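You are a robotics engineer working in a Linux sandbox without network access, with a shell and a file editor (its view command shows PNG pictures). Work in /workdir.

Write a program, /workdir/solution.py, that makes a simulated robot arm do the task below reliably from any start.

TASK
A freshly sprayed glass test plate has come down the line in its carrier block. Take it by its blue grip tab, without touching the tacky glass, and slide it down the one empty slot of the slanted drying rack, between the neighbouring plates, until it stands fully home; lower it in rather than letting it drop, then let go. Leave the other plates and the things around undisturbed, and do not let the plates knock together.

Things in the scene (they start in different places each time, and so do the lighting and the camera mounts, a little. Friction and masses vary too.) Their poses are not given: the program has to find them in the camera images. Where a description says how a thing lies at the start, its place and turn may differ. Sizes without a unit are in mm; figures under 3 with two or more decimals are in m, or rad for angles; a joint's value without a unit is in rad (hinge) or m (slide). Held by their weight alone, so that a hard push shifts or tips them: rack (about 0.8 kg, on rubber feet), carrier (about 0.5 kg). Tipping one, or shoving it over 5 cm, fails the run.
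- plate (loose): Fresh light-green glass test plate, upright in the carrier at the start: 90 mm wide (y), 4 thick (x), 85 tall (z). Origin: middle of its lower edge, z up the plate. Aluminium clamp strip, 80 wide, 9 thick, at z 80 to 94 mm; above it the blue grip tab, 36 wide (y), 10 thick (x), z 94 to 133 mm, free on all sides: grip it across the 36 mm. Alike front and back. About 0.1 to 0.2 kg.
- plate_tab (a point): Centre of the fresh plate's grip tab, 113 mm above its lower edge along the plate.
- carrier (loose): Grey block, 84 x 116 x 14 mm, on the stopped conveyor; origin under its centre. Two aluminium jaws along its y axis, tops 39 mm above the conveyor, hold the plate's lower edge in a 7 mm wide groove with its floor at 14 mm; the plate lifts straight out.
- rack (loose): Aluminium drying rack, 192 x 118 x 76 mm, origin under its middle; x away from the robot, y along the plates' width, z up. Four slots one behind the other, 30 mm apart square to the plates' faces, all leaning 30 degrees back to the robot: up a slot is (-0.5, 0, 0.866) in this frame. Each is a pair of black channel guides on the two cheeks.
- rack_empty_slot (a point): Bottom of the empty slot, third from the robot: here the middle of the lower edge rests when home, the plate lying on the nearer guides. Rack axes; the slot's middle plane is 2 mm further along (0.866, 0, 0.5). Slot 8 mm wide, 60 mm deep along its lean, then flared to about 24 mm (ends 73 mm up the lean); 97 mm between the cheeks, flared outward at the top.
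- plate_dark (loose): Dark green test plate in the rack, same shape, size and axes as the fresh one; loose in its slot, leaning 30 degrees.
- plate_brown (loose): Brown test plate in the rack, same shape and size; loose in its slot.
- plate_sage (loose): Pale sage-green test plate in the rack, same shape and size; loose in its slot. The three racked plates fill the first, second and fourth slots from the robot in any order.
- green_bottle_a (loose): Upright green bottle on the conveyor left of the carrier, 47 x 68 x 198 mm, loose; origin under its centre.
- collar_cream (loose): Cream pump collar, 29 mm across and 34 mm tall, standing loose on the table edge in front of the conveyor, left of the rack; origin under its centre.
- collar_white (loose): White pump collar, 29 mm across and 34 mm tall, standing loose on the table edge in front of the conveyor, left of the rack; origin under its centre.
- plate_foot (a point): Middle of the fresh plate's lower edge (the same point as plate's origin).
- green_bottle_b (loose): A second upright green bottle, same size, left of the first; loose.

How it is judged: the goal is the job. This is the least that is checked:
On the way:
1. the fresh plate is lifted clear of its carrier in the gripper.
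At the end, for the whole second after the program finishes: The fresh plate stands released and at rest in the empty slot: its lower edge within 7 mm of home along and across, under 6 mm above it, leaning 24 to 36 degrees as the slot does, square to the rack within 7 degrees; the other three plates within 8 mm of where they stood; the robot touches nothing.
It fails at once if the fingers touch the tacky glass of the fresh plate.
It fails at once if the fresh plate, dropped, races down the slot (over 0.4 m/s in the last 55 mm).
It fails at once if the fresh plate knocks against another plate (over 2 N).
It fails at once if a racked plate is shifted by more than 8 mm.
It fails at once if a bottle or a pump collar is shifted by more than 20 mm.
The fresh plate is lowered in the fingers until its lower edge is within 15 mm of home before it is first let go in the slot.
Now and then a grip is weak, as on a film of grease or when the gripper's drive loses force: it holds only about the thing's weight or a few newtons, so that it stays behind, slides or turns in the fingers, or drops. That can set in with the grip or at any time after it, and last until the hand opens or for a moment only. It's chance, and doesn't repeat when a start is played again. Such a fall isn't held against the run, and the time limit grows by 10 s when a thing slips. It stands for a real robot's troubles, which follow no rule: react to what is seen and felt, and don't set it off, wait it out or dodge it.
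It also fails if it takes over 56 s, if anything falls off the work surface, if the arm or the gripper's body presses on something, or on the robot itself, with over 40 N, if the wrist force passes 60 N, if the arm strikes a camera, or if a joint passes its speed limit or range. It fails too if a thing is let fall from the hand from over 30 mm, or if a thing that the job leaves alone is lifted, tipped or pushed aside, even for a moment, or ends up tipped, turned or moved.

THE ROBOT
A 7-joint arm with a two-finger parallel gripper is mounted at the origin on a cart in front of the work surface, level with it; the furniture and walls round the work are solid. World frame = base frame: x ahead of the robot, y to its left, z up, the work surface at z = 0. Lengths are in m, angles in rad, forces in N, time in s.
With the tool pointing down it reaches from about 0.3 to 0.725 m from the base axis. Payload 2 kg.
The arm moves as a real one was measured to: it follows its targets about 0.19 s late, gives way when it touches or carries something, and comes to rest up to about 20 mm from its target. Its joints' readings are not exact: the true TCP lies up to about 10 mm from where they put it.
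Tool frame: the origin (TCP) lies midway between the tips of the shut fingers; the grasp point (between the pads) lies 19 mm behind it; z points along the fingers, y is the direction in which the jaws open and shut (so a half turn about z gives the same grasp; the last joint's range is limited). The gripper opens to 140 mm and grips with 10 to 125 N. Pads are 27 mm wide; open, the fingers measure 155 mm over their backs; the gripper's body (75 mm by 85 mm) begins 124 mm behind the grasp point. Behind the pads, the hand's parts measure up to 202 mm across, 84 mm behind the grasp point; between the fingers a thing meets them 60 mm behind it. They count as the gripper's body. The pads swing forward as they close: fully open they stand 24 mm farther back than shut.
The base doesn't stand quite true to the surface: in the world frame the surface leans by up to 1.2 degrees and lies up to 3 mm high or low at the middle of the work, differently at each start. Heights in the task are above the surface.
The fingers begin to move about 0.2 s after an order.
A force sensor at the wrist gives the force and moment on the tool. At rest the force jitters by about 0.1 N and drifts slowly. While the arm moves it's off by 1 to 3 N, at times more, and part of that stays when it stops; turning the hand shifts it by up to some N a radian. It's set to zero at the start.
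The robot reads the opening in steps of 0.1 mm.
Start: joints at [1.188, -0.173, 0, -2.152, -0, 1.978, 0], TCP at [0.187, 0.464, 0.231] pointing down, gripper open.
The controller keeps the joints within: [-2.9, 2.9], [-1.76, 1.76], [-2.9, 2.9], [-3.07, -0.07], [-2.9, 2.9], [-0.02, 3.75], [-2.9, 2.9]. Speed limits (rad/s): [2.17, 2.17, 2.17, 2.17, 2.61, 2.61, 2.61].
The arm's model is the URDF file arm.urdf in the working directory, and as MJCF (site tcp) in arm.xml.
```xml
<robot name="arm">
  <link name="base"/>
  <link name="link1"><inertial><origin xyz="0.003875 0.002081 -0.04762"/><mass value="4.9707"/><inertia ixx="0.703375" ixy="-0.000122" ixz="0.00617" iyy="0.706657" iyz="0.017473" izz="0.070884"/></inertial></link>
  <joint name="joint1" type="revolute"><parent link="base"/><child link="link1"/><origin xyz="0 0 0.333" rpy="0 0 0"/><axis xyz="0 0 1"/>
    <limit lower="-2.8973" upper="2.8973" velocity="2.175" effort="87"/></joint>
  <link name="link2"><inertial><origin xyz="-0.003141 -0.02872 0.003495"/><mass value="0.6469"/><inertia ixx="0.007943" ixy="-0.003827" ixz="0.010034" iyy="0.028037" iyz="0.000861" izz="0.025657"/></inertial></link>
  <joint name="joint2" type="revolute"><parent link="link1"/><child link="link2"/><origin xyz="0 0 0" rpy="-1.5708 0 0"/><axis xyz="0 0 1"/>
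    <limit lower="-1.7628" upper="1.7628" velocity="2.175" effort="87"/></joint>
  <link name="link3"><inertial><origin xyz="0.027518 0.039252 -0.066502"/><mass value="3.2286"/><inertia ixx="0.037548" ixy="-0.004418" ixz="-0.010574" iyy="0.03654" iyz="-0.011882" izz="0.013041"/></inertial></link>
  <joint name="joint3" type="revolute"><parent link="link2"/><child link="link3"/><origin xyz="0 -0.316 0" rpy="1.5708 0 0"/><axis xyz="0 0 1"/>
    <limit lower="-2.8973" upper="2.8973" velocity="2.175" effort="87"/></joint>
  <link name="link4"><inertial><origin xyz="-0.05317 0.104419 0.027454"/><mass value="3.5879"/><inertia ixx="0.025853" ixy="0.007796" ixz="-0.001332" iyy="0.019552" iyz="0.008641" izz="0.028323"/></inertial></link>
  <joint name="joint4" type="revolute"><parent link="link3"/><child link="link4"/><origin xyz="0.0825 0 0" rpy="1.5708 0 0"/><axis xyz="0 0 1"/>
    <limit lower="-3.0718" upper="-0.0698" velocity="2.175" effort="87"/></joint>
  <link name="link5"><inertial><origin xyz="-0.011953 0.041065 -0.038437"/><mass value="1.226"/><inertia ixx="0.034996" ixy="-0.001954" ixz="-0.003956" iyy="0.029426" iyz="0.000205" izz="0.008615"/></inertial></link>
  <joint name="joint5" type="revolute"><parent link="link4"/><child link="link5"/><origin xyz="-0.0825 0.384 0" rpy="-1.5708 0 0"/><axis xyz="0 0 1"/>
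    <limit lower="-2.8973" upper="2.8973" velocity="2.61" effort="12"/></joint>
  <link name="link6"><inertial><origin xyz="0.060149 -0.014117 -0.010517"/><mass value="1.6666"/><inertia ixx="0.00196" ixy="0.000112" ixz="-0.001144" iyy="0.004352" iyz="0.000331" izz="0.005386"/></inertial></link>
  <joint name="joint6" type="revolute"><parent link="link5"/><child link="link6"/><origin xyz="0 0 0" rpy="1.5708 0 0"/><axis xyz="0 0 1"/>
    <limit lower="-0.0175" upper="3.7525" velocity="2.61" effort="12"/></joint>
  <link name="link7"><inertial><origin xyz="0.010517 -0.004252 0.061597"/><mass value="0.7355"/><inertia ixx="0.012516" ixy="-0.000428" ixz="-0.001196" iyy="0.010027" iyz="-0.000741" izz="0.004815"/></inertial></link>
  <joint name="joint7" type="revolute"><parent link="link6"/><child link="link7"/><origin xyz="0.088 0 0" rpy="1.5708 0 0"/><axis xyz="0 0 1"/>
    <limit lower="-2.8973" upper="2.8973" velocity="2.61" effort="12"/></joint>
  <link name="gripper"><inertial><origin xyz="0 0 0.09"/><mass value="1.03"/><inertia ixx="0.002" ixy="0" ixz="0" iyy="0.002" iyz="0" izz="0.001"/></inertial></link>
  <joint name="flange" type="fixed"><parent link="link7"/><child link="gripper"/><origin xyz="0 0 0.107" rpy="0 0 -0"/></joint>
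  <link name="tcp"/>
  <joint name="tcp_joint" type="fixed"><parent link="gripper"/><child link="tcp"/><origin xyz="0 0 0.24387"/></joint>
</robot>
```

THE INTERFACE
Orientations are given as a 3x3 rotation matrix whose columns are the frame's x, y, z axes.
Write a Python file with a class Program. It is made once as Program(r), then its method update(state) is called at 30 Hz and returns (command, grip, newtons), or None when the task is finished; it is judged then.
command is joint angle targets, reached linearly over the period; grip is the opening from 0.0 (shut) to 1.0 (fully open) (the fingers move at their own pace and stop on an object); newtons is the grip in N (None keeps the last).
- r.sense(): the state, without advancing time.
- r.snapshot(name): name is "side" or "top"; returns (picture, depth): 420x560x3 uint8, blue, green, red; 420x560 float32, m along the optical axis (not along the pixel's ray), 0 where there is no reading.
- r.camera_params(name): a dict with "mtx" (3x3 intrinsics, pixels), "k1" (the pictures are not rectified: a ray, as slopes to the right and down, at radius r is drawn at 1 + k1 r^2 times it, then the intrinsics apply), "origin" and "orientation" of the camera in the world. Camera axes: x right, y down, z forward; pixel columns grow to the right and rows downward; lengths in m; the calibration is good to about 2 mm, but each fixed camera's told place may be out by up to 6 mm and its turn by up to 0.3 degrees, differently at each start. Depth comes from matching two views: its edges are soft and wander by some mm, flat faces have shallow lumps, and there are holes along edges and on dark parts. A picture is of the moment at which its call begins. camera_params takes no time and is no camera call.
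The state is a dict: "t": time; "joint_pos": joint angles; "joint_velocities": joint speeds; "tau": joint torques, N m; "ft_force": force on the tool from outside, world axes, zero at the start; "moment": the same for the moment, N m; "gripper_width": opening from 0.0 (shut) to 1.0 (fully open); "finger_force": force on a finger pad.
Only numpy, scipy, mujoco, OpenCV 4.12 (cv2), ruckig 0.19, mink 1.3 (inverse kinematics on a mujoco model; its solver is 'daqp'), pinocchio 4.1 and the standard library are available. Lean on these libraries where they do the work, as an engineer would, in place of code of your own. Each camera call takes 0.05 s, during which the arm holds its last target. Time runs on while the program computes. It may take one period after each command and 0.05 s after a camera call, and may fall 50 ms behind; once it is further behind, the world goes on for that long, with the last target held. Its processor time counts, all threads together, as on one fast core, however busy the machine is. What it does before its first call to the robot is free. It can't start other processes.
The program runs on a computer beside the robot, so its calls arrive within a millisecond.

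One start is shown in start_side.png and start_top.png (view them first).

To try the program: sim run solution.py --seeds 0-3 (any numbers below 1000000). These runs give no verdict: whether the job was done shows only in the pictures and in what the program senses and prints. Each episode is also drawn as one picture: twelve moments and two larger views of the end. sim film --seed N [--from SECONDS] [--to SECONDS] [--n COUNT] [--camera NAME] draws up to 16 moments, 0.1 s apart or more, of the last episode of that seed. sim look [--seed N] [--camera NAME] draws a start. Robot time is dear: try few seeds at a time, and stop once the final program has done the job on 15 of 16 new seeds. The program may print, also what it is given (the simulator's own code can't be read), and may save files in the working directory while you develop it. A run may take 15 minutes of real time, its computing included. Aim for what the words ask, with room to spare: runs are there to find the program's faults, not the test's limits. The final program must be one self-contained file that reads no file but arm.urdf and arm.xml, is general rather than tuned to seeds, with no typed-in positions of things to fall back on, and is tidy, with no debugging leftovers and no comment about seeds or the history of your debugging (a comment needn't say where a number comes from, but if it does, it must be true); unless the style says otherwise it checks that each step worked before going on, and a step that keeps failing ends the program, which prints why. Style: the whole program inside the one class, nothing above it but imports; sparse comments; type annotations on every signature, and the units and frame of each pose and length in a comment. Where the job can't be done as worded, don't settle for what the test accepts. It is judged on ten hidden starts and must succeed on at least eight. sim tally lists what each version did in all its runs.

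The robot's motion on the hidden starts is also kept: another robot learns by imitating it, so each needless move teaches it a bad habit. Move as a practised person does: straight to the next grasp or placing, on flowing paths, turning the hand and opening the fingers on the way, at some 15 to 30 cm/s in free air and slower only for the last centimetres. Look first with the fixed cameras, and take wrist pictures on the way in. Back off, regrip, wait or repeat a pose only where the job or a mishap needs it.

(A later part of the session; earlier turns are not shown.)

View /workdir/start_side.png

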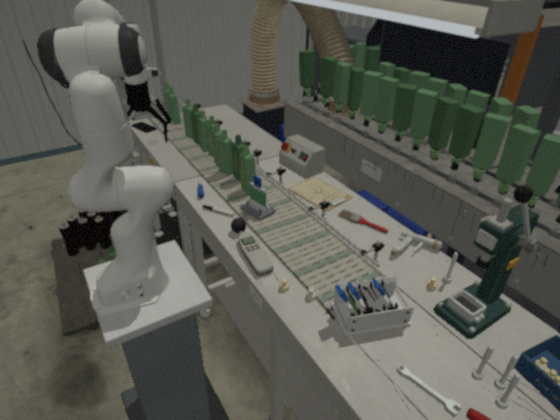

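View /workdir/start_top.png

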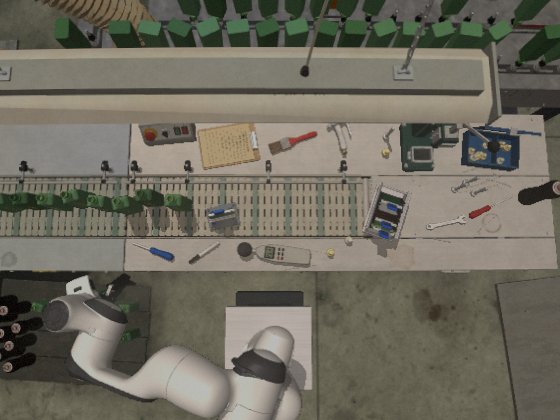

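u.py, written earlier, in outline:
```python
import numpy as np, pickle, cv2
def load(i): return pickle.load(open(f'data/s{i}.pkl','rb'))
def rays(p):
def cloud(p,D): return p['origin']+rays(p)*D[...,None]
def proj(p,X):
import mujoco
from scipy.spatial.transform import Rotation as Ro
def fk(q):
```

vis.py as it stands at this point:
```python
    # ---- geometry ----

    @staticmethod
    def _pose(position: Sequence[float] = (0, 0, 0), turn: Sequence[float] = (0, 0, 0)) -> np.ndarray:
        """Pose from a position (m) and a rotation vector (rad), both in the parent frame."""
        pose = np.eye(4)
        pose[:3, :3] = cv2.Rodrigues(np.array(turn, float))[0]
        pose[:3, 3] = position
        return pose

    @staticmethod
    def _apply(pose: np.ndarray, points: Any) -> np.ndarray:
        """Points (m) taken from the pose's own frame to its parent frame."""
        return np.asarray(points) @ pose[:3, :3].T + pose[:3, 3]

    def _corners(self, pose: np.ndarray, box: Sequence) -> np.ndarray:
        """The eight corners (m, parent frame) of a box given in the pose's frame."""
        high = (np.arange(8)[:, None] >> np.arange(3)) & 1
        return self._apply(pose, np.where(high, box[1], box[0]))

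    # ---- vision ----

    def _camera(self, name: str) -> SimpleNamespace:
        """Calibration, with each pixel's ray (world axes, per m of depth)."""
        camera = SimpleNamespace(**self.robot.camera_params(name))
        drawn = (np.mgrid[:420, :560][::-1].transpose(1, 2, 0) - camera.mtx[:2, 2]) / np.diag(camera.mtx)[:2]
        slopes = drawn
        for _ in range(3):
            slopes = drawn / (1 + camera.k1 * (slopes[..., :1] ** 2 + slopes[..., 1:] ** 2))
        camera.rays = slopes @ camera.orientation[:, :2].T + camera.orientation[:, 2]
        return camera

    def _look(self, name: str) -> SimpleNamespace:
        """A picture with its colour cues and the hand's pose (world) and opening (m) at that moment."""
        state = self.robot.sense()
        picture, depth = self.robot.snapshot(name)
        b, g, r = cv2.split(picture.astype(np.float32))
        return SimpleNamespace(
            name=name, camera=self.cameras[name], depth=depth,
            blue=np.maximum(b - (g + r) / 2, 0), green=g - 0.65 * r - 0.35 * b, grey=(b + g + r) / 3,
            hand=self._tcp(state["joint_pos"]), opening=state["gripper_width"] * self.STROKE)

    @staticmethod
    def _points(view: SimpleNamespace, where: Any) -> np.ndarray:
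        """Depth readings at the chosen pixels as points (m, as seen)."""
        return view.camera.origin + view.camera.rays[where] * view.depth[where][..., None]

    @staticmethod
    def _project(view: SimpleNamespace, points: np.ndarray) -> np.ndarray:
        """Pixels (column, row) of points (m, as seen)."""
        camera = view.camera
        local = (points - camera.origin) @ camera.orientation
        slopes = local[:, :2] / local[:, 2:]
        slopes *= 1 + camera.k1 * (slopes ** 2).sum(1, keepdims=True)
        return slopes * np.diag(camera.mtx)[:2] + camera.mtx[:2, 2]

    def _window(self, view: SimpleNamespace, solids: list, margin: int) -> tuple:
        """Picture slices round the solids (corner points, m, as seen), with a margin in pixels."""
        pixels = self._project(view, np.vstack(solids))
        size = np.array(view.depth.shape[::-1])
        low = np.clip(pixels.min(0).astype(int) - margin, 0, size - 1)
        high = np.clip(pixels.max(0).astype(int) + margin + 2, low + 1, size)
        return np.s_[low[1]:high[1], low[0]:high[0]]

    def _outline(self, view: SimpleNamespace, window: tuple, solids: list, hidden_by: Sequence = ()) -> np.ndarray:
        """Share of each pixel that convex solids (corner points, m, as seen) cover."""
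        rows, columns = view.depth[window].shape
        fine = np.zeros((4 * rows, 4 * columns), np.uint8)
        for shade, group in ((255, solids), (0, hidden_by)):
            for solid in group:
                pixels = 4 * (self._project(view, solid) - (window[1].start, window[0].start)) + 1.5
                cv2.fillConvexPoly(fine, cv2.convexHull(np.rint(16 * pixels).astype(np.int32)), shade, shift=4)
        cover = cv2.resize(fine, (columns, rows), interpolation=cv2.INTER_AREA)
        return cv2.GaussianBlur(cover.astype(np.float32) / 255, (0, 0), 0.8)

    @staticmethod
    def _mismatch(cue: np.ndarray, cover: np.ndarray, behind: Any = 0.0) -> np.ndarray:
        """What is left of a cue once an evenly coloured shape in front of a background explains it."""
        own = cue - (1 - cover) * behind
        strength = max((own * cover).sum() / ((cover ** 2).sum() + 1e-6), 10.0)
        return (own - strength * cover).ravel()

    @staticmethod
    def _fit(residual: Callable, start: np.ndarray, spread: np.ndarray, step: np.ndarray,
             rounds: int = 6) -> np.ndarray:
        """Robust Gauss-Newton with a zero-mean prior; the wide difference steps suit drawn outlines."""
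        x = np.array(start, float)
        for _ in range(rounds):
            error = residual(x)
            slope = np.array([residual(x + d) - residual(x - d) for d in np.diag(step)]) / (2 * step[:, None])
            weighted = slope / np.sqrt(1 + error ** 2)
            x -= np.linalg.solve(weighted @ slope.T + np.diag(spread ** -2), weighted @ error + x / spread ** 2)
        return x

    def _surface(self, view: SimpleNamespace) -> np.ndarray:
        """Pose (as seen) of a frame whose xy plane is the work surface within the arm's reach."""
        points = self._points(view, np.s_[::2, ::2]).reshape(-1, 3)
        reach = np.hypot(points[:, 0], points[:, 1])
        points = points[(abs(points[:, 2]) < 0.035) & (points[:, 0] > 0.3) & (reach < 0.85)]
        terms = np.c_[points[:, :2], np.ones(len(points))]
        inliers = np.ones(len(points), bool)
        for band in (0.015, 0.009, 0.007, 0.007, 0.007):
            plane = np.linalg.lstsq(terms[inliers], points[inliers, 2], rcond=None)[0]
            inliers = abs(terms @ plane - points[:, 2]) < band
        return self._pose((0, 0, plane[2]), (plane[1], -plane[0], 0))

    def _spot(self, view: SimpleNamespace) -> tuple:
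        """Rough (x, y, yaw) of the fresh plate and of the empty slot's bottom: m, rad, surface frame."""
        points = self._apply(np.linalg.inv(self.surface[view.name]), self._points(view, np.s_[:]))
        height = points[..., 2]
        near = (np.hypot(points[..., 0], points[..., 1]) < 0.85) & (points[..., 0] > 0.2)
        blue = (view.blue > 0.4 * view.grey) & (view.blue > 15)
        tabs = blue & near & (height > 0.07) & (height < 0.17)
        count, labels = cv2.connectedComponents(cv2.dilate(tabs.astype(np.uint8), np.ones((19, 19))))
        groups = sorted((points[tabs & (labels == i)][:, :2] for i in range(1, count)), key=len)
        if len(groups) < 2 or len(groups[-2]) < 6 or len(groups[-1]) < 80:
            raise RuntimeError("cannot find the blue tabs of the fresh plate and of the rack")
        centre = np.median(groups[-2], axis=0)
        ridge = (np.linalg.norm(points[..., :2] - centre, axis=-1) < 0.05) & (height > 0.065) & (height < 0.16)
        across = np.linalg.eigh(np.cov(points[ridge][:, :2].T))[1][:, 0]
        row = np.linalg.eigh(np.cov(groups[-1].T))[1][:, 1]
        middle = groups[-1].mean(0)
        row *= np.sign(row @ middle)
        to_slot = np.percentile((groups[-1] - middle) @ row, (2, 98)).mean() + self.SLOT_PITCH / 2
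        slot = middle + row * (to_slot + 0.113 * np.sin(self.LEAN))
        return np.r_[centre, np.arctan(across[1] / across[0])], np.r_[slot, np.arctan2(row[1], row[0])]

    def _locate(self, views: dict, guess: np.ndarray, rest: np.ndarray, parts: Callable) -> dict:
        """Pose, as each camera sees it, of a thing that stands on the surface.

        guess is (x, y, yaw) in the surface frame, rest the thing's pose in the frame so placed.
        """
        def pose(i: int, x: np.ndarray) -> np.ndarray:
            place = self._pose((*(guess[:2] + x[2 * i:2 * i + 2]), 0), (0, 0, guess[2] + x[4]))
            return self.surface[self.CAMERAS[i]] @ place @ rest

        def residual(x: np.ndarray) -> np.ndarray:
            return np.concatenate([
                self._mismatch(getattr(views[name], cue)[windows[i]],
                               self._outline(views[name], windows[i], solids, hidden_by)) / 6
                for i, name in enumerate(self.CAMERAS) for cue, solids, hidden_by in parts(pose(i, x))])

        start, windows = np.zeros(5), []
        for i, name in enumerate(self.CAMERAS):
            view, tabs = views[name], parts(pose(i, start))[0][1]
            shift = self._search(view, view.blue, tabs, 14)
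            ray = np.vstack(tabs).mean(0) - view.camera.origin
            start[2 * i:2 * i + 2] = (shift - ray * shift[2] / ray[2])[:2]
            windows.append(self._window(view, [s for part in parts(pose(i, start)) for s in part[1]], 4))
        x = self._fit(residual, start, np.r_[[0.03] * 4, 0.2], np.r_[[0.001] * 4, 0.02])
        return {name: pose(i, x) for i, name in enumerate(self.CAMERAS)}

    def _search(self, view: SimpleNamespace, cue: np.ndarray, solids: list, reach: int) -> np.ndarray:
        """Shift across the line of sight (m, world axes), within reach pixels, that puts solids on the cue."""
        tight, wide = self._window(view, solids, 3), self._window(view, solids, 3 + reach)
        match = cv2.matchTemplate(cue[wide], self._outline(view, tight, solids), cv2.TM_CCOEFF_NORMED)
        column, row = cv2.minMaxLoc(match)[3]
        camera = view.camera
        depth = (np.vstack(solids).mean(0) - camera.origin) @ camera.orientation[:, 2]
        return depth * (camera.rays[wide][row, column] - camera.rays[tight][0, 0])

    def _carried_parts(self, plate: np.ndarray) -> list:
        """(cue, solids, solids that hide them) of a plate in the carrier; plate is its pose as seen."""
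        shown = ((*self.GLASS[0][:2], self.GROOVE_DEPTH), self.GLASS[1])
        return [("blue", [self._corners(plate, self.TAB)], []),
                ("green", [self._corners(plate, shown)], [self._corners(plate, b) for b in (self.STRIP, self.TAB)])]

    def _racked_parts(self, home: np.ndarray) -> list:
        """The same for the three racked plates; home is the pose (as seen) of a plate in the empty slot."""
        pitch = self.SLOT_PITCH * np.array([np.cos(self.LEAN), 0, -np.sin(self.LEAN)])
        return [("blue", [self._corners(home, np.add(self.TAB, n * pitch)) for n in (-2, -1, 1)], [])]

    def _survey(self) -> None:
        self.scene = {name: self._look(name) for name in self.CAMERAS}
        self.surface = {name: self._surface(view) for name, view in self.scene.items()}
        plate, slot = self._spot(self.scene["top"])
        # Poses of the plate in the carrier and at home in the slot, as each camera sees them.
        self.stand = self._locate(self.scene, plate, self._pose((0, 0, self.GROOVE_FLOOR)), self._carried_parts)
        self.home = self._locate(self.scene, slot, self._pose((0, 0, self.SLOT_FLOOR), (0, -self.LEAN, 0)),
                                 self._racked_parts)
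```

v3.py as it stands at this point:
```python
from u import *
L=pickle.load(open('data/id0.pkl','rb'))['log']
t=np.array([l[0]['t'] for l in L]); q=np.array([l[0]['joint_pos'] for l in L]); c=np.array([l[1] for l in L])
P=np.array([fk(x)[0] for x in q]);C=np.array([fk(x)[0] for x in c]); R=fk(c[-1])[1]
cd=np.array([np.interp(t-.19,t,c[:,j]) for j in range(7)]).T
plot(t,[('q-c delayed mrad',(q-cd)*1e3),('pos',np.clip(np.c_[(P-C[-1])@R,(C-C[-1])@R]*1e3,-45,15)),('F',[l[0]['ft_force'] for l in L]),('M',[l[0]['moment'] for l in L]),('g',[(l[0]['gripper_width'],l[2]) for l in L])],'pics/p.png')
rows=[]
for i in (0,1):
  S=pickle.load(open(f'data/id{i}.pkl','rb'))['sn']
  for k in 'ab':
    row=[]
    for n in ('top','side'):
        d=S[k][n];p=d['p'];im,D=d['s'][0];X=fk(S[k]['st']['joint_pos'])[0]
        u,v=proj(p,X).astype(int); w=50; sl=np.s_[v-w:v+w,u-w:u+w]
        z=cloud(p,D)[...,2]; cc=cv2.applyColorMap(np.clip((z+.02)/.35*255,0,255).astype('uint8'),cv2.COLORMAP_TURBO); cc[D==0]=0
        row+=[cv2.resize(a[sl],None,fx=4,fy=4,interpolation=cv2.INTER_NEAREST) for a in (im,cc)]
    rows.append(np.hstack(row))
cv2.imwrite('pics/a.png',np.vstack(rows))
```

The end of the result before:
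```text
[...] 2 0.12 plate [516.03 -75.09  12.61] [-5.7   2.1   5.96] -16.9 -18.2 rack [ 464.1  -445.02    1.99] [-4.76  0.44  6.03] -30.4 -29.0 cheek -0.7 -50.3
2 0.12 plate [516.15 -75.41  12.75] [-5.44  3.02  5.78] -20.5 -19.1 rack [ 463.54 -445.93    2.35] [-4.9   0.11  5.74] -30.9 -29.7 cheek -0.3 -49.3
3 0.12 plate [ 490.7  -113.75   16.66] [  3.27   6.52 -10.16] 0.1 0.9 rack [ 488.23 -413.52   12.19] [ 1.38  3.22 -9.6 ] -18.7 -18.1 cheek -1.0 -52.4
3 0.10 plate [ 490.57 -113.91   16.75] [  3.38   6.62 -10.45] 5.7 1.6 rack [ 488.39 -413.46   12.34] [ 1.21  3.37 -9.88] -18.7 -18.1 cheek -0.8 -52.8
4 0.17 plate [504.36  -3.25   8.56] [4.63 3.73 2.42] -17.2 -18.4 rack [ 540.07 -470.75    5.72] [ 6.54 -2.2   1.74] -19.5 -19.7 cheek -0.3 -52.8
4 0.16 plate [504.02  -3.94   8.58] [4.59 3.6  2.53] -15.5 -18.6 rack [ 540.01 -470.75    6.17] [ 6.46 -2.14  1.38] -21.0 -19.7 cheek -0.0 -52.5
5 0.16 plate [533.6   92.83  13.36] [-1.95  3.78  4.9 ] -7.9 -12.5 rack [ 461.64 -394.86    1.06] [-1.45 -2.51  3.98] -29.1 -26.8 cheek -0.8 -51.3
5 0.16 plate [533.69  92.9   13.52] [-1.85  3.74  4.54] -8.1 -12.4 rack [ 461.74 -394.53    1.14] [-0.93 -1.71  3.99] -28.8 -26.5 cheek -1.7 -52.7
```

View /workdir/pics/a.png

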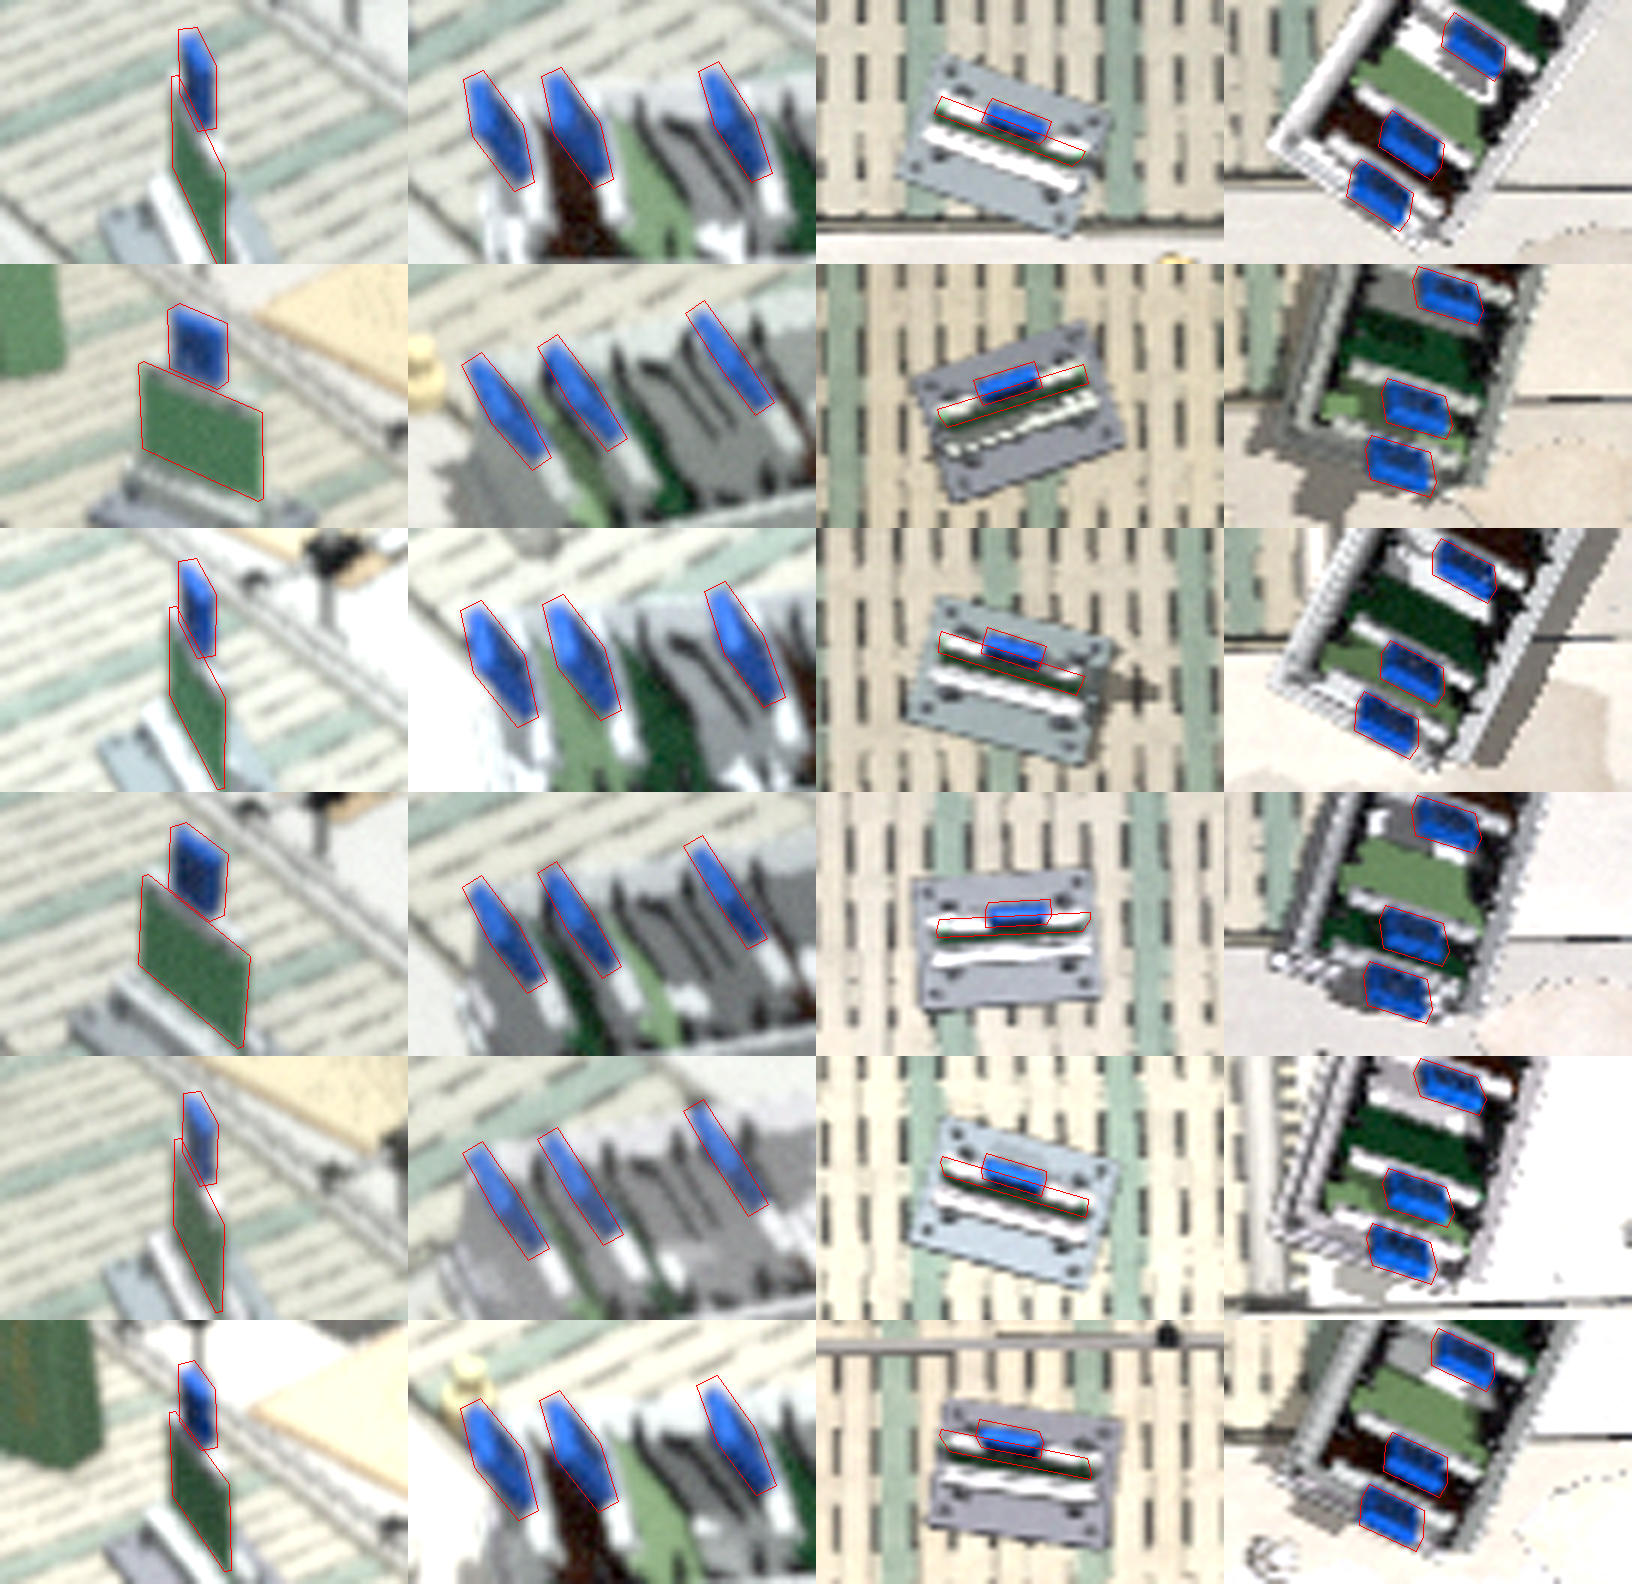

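```bash
cd /workdir; cat >> head.py <<'E'
    TIP_HEIGHT = 0.101  # m up the plate, where the fingertips are when they grip
    ENTRY = 0.155  # m up the slot, where the lower edge is clear of the neighbours' tabs

    STROKE = 0.140  # m
    OPENING = 0.066  # m, round the tab
    GRIP_FORCE = 70.0  # N

    # The arm's response, checked against logged moves: a delayed spring and damper at the joints
    # (N m/rad, N m s/rad) and at the flange (N/m, N s/m, then as the joints), with dry friction (N m).
    PERIOD = 1 / 30
    DELAY = 0.095
    JOINT_SPRING = np.diag([40.0, 30, 50, 25, 35, 25, 10])
    JOINT_DAMPER = np.diag([4.0, 6, 5, 5, 3, 2, 1])
    FLANGE_SPRING = np.diag([400.0, 400, 400, 15, 15, 15])
    FLANGE_DAMPER = np.diag([37.0, 37, 37, 2, 2, 2])
    FRICTION = np.array([0.78, 0.7, 0.8, 0.8, 0.82, 0.62, 0.36])
    SAG = np.array([0.0, -1.2, 0.3, 1.7, 0.12, 0.4, 0.02])

    def __init__(self, r: Any) -> None:
        cv2.setNumThreads(1)
        self.model = mujoco.MjModel.from_xml_path("arm.xml")
        self.data = mujoco.MjData(self.model)
        self.robot = r
        self.cameras = {name: self._camera(name) for name in self.CAMERAS}
        self.state = r.sense()
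        self.joints = np.array(self.state["joint_pos"])
        self.speeds = np.zeros(7)
        self.trim = np.zeros(7)
        self.trim_rate = 2.0  # 1/s
        self.history = [(self.state["t"] - self.PERIOD, self.joints)]
        self.forces = [self.state["ft_force"]]
        self.origin = self._tcp(self.joints)  # TCP pose, world, to which the running moves add
        self.goal = self.origin.copy()  # TCP pose, world, once they have ended
        self.moves = []
        self.opening = self.STROKE  # m
        self.job = self._job()

    def update(self, state: dict) -> Optional[tuple]:
        self.state = state
        self.forces = self.forces[-14:] + [state["ft_force"]]
        try:
            next(self.job)
        except StopIteration:
            return None
        except RuntimeError as reason:
            print(f"Stopped: {reason}.")
            return None
        return self._servo(), self.opening / self.STROKE, self.GRIP_FORCE

E
cat > mot.py <<'E'
    # ---- motion ----

    def _tcp(self, joints: np.ndarray) -> np.ndarray:
        """TCP pose, world."""
        self.data.qpos[:] = joints
        mujoco.mj_fwdPosition(self.model, self.data)
        pose = np.eye(4)
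        pose[:3, :3], pose[:3, 3] = self.data.site_xmat[0].reshape(3, 3), self.data.site_xpos[0]
        return pose

    @staticmethod
    def _gap(start: np.ndarray, end: np.ndarray) -> np.ndarray:
        """Shift (m) and turn (rad) from one pose to another, in their parent's axes."""
        return np.r_[end[:3, 3] - start[:3, 3], Rotation.from_matrix(end[:3, :3] @ start[:3, :3].T).as_rotvec()]

    def _now(self) -> float:
        return self.robot.sense()["t"]

    def _reference(self, time: float) -> np.ndarray:
        """Planned TCP pose, world: minimum-jerk moves, which blend where they overlap."""
        pose = self.origin.copy()
        for start, duration, gap in self.moves:
            u = min(max((time - start) / duration, 0.0), 1.0)
            part = gap * u ** 3 * (10 - 15 * u + 6 * u * u)
            pose[:3, 3] += part[:3]
            pose[:3, :3] = cv2.Rodrigues(part[3:])[0] @ pose[:3, :3]
        return pose

    def _go(self, goal: np.ndarray, speed: float, least: float) -> float:
        """Starts a move to a TCP pose (world) at a mean speed (m/s), of least s or more; returns its duration."""
        gap = self._gap(self.goal, goal)
        duration = max(np.linalg.norm(gap[:3]) / speed, np.linalg.norm(gap[3:]) / 0.7, least)
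        self.moves.append((self._now() - self.PERIOD, duration, gap))
        self.goal = goal.copy()
        return duration

    def _halt(self) -> None:
        self.origin = self._reference(self.history[-1][0])
        self.goal, self.moves = self.origin.copy(), []

    def _wait(self, seconds: float) -> Iterator[None]:
        end = self._now() + seconds
        while self.state["t"] < end:
            yield

    def _servo(self) -> np.ndarray:
        """Joint targets (rad) that make the arm follow the planned pose, DELAY late."""
        state = self.robot.sense()
        elapsed = state["t"] - self.history[-1][0]
        target, joints, jacobian = self._reference(state["t"]), self.joints, np.zeros((6, 7))
        for _ in range(3):
            gap = self._gap(self._tcp(joints), target)
            mujoco.mj_jacSite(self.model, self.data, jacobian[:3], jacobian[3:], 0)
            joints = joints + jacobian.T @ np.linalg.solve(jacobian @ jacobian.T + 1e-4 * np.eye(6), gap)
            joints = np.clip(joints, *(self.model.jnt_range + (0.1, -0.1)).T)
        speeds = (joints - self.joints) / elapsed
        speeds /= max(1.0, abs(speeds).max() / 1.5)
        accelerations = np.clip((speeds - self.speeds) / elapsed, -3, 3)
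        self.joints, self.speeds = self.joints + speeds * elapsed, speeds
        self.history = self.history[-9:] + [(state["t"], self.joints)]

        times, planned = map(np.array, zip(*self.history))
        error = np.array([np.interp(state["t"] - self.DELAY, times, q) for q in planned.T]) - state["joint_pos"]
        self.trim = np.clip(self.trim + self.trim_rate * error * self.PERIOD, -0.05, 0.05)

        mujoco.mj_jacBody(self.model, self.data, jacobian[:3], jacobian[3:], self.model.body("gripper").id)
        torque = np.zeros(7)
        mujoco.mj_mulM(self.model, self.data, torque, accelerations)
        damper = self.JOINT_DAMPER + jacobian.T @ self.FLANGE_DAMPER @ jacobian
        torque += damper @ (speeds + accelerations * self.PERIOD / 2)
        torque += self.FRICTION * np.tanh((speeds + 0.3 * error) / 0.008) + self.SAG
        lead = np.linalg.solve(self.JOINT_SPRING + jacobian.T @ self.FLANGE_SPRING @ jacobian, torque)
        return self.joints + lead + self.trim + 0.2 * error

E
cat > vis2.py <<'E'
    def _fingers(self, hand: np.ndarray, opening: float, length: float = 0.065) -> list:
        """Corner points (m, the pose's parent frame) of the last length m of both fingers."""
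        tip = -0.024 * (opening / self.STROKE) ** 2.4
        return [self._corners(hand, ((-0.0135, side * opening / 2, tip - length),
                                     (0.0135, side * (opening / 2 + 0.0075), tip))) for side in (-1, 1)]

    def _see_fingers(self, expected: np.ndarray) -> Optional[np.ndarray]:
        """Shift (m, world axes) from where the joints put the fingers to where the side camera sees them."""
        view = self._look("side")
        hand = self._pose(expected) @ view.hand
        dark = np.clip(1.25 - view.grey / np.maximum(0.7 * self.scene["side"].grey, 30), 0, 1).astype(np.float32)
        fingers = self._fingers(hand, view.opening)
        tips = self._fingers(hand, view.opening, 0.025)

        tight, wide = self._window(view, tips, 4), self._window(view, tips, 13)
        match = cv2.matchTemplate(dark[wide], self._outline(view, tight, fingers), cv2.TM_CCOEFF_NORMED)
        _, score, _, (column, row) = cv2.minMaxLoc(match)
        if score < 0.6:
            return None
        camera = view.camera
        sight = hand[:3, 3] - camera.origin
        shift = (sight @ camera.orientation[:, 2]) * (camera.rays[wide][row, column] - camera.rays[tight][0, 0])
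        window = self._window(view, [tip + shift for tip in tips], 3)
        across = np.linalg.svd(sight[None])[2][1:]

        def residual(x: np.ndarray) -> np.ndarray:
            return (self._outline(view, window, [f + shift + x @ across for f in fingers]) - dark[window]).ravel() / 0.15

        shift = shift + self._fit(residual, np.zeros(2), np.full(2, 0.01), np.full(2, 0.001), 4) @ across
        window = self._window(view, [f + shift for f in fingers], 0)
        beyond = view.depth[window] - np.minimum(*(self._depth_of(view, window, f + shift) for f in fingers))
        beyond = beyond[(abs(beyond) < 0.025) & (cv2.erode(dark[window], np.ones((3, 3))) > 0.8)]
        if len(beyond):
            shift += sight / (sight @ camera.orientation[:, 2]) * np.median(beyond) * len(beyond) / (len(beyond) + 30)
        print('fingers', score, expected * 1e3, shift * 1e3, len(beyond))  # DBG
        return expected + shift

    @staticmethod
    def _depth_of(view: SimpleNamespace, window: tuple, solid: np.ndarray) -> np.ndarray:
        """Depth (m) at which each pixel's ray meets a box (corner points, as seen); inf where it misses."""
        to_unit = np.linalg.inv(solid[[1, 2, 4]] - solid[0])
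        start, rays = (view.camera.origin - solid[0]) @ to_unit, view.camera.rays[window] @ to_unit
        faces = np.array([-start / rays, (1 - start) / rays])
        enter, leave = faces.min(0).max(-1), faces.max(0).min(-1)
        return np.where(enter < leave, enter, np.inf)

    def _see_held(self, views: list, to_seen: dict) -> Optional[np.ndarray]:
        """Pose of the held plate in the frame of the plate as expected; to_seen takes world poses to each camera's."""
        pivot = self._pose((0, 0, 0.117))
        hands = [to_seen[view.name] @ view.hand for view in views]
        fingers = [self._fingers(hand, view.opening) for hand, view in zip(hands, views)]

        def moved(x: np.ndarray) -> np.ndarray:
            return pivot @ self._pose(x[:3], x[3:]) @ self._pose(-pivot[:3, 3])

        def glass(i: int, x: np.ndarray) -> list:
            return [self._corners(hands[i] @ self.hold @ moved(x), self.BARE_GLASS)]

        best, start = 0.5, None
        fresh = np.maximum(views[0].green - self.scene[views[0].name].green, 0)
        for pitch in np.radians((0, -10, 10, 20, 30)):
            x = np.r_[0, 0, 0, 0, pitch, 0]
            shift, score = self._search(views[0], fresh, glass(0, x), 12)
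            if score > best:
                best, start = score, np.r_[shift @ (hands[0] @ self.hold)[:3, :3], x[3:]]
        if start is None:
            return None
        windows = [self._window(view, glass(i, start), 6) for i, view in enumerate(views)]

        def residual(x: np.ndarray) -> np.ndarray:
            return np.concatenate([
                self._mismatch(view.green[window], self._outline(view, window, glass(i, x), fingers[i]),
                               self.scene[view.name].green[window]) / 8
                for i, (view, window) in enumerate(zip(views, windows))])

        x = self._fit(residual, start, np.array([0.01, 0.005, 0.015, 0.008, 0.2, 0.012]),
                      np.array([0.001, 0.001, 0.001, 0.015, 0.015, 0.02]), 5)
        print('held', best, x[:3] * 1e3, np.degrees(x[3:]), 'foot', moved(x)[:3, 3] * 1e3)  # DBG
        return moved(x)

E
python - <<'E'
s=open('vis.py').read()
s=s.replace("shift = self._search(view, view.blue","shift, _ = self._search(view, view.blue").replace("reach: int) -> np.ndarray","reach: int) -> tuple").replace("column, row = cv2.minMaxLoc(match)[3]","_, score, _, (column, row) = cv2.minMaxLoc(match)").replace("camera.rays[tight][0, 0])\n","camera.rays[tight][0, 0]), score\n")
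open('vis.py','w').write(s)
E
cat > job.py <<'E'
    # ---- the job ----

    def _blend(self, seen: dict) -> np.ndarray:
        gap = self._gap(seen["side"], seen["top"]) / 2
        pose = self._pose(seen["side"][:3, 3] + gap[:3], gap[3:])
        pose[:3, :3] = pose[:3, :3] @ seen["side"][:3, :3]
        return pose

    def _job(self) -> Iterator[None]:
        self._survey()
        inv = np.linalg.inv
        up = lambda h: self._pose((0, 0, h))
        self.hold = self._pose((0, 0, self.TIP_HEIGHT), (np.pi, 0, 0))
        stand = self._blend(self.stand)
        over = stand @ up(0.05) @ inv(self.hold)
        high = over.copy(); high[2, 3] = 0.235
        yield from self._wait(0.65 * self._go(high, 0.22, 1))
        self.opening = self.OPENING
        yield from self._wait(self._go(over, 0.1, 1.3) - 0.05)
        shift = self._see_fingers((self.stand["side"] - stand)[:3, 3])
        stand[:3, 3] = self.stand["side"][:3, 3] - shift
        self._go(stand @ up(0.05) @ inv(self.hold), 0.05, 0.5)
        yield from self._wait(self._go(stand @ inv(self.hold), 0.06, 0.8))
        print('grasp err', self._now(), self._gap(self.goal, self._tcp(self.state['joint_pos'])) * 1e3)
        self.trim_rate = 0
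        self.opening = 0
        yield from self._wait(0.6)
        print('grip', self.state['gripper_width'] * 140, self.state['finger_force'], self.state['ft_force'], self._gap(self.goal, self._tcp(self.state['joint_pos'])) * 1e3)
        self.trim_rate = 2
        self._go(stand @ up(0.15) @ inv(self.hold), 0.11, 1)
        yield from self._wait(0.6)
        self._see_held([self._look("side")], {"side": self.stand["side"] @ inv(stand)})
        home = self._blend(self.home)
        home[:3, 3] += (stand - self._blend(self.stand))[:3, 3]
        entry = home @ self._pose((0.002, 0, self.ENTRY + 0.02)) @ inv(self.hold)
        yield from self._wait(self._go(entry, 0.2, 1.8) - 0.5)
        yield from self._wait(self._go(home @ self._pose((0.002, 0, self.ENTRY)) @ inv(self.hold), 0.2, 0.7))
        print('w', self._now(), self.state['gripper_width'] * 140, self.state['finger_force'])
        to_seen = {n: self.home[n] @ inv(home) for n in self.CAMERAS}
        moved = self._see_held([self._look(n) for n in self.CAMERAS], to_seen)
        if moved is None or abs(moved[0, 2]) > .15: raise RuntimeError('lost')
        self.hold = self.hold @ moved
        self._go(home @ self._pose((0.002, 0, self.ENTRY)) @ inv(self.hold), 0.05, 0.5)
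        yield from self._wait(self._go(home @ self._pose((0.002, 0, 0.085)) @ inv(self.hold), 0.07, 0.5) + .3)
        self._see_held([self._look(n) for n in self.CAMERAS], to_seen)
        zero = np.mean(self.forces[-8:], 0)
        self.trim_rate = 0.5
        end = self._now() + self._go(home @ self._pose((0.002, 0, -0.015)) @ inv(self.hold), 0.035, 0.5)
        while self.state['t'] < end + .3:
            yield
            f = (np.mean(self.forces[-3:], 0) - zero) @ home[:3, :3]
            p = (inv(home) @ self._tcp(self.state['joint_pos']) @ self.hold)[:3, 3]
            if f[2] > 4: break
        self._halt()
        print('end', self._now(), p * 1e3, f)
        if p[2] > .012: raise RuntimeError('jam')
        self.opening = self.OPENING
        yield from self._wait(0.45)
        yield from self._wait(self._go(self.goal @ up(-0.08), 0.1, 0.8) + .1)
        [self._look(n) for n in self.CAMERAS]

E
cat > dbg.py <<'E'

import pickle
np.set_printoptions(precision=1,suppress=True,linewidth=170)
_P=Program
class _R:
    def __init__(s,r): s.r=r; s.sn=[]; s.sense=r.sense; s.camera_params=r.camera_params
    def snapshot(s,n):
        st=s.r.sense(); x=s.r.snapshot(n); s.sn.append((n,st,x)); return x
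class Program(_P):
    def __init__(s,r): s.log=[]; _P.__init__(s,_R(r))
    def update(s,st):
        o=_P.update(s,st)
        if o is None:
            k='%05d'%(s.cameras['top'].origin[0]*1e5); print('key',k)
            pickle.dump(dict(log=s.log,sn=s.robot.sn,p={n:s.robot.camera_params(n) for n in s.CAMERAS},home=getattr(s,'home',0),stand=getattr(s,'stand',0),dbg=getattr(s,'dbg',0)),open(f'data/r{k}.pkl','wb'))
        else: s.log.append((st,s.history[-1],o))
        return o
E
cat > mk.sh <<'E'
cat head.py job.py mot.py vis.py vis2.py > all.py; cat all.py dbg.py > dev.py; grep -v '# DBG' all.py | sed -e :a -e '/^\n*$/{$d;N;ba' -e '}' > solution.py
E
cat > pl.py <<'E'
from u import *
import sys
d=pickle.load(open(f'data/r{sys.argv[1]}.pkl','rb'));L=d['log'][1:]
t=np.array([l[0]['t'] for l in L]); q=np.array([l[0]['joint_pos'] for l in L]); tr=np.array([l[1][0] for l in L]); c=np.array([l[1][1] for l in L])
cd=np.array([np.interp(t-.095,tr,c[:,j]) for j in range(7)]).T
A=[fk(x) for x in q];B=[fk(x) for x in cd];P=np.array([a[0] for a in A])
plot(t,[('foot err tool mm',[(a[0]+a[1][:,2]*.1-b[0]-b[1][:,2]*.1)@b[1]*1e3 for a,b in zip(A,B)]),('rot err deg',[Ro.from_matrix(b[1].T@a[1]).as_rotvec()*57.3 for a,b in zip(A,B)]),('speed,z',np.c_[np.linalg.norm(np.gradient(P,t,axis=0),axis=1),P[:,2]]),('F tool',[l[0]['ft_force']@a[1] for l,a in zip(L,A)]),('M',[l[0]['moment']@a[1] for l,a in zip(L,A)]),('g',[(l[0]['gripper_width']*140,l[0]['finger_force']) for l in L])],'pics/p.png',W=1300,H=190)
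E
sh mk.sh; sim run dev.py --seeds 0-1; python pl.py 30704
```

View /workdir/pics/p.png

```text
seed 0: ran (8.87 s)
  peaks (forces smoothed over 0.04 s; joint_speed as a share of its limit): {'wrist_N': 5.25, 'joint_speed': 0.28}
  printed:
    fingers 0.8421578407287598 [-2.9  1.8 -5.7] [-5.9  2.6  5.5] 127
    grasp err 4.2167 [ 0.7 -0.3  0.1 -0.3 -1.6  0.2]
    grip 35.07 28.609846830368042 [ 0.7 -1.7 -1. ] [ 1.3 -1.6  0.7 -2.2 -2.8  0.1]
    w 7.4667 0.0 0.0
    Stopped: lost.
    key 30704
seed 1: ran (12.3 s)
  peaks (forces smoothed over 0.04 s; joint_speed as a share of its limit): {'wrist_N': 6.25, 'joint_speed': 0.35}
  printed:
    fingers 0.8874981999397278 [ 2.2 -6.9 -0.8] [-8.3  3.   0.3] 91
    grasp err 3.8167 [ 0.5  0.4 -0.3  0.  -1.1  0.5]
    grip 33.6 68.5202105958524 [-0.9  0.9  1.7] [ 0.8  0.2 -0.2 -0.2 -1.6  0.6]
    held 0.7730892896652222 [ 5.2  5.9 -8. ] [-0.2 -0.2 -0.6] foot [ 5.5  5.6 -8. ]
    w 7.6333 33.6 68.71358449221589
    held 0.7098801732063293 [ 5.   6.4 -6.4] [0.2 3.6 0.5] foot [-2.3  6.8 -6.2]
    held 0.7971265316009521 [0.6 0.5 4.8] [-0.1  0.4  0.2] foot [-0.3  0.2  4.8]
    end 11.0 [ 7.3  0.7 14.2] [0.4 0.2 4. ]
    Stopped: jam.
    key 33269
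seed 0 drawn, picture: /workdir/pics/film_10_0.png
seed 1 drawn, picture: /workdir/pics/film_10_1.png
2 run
```

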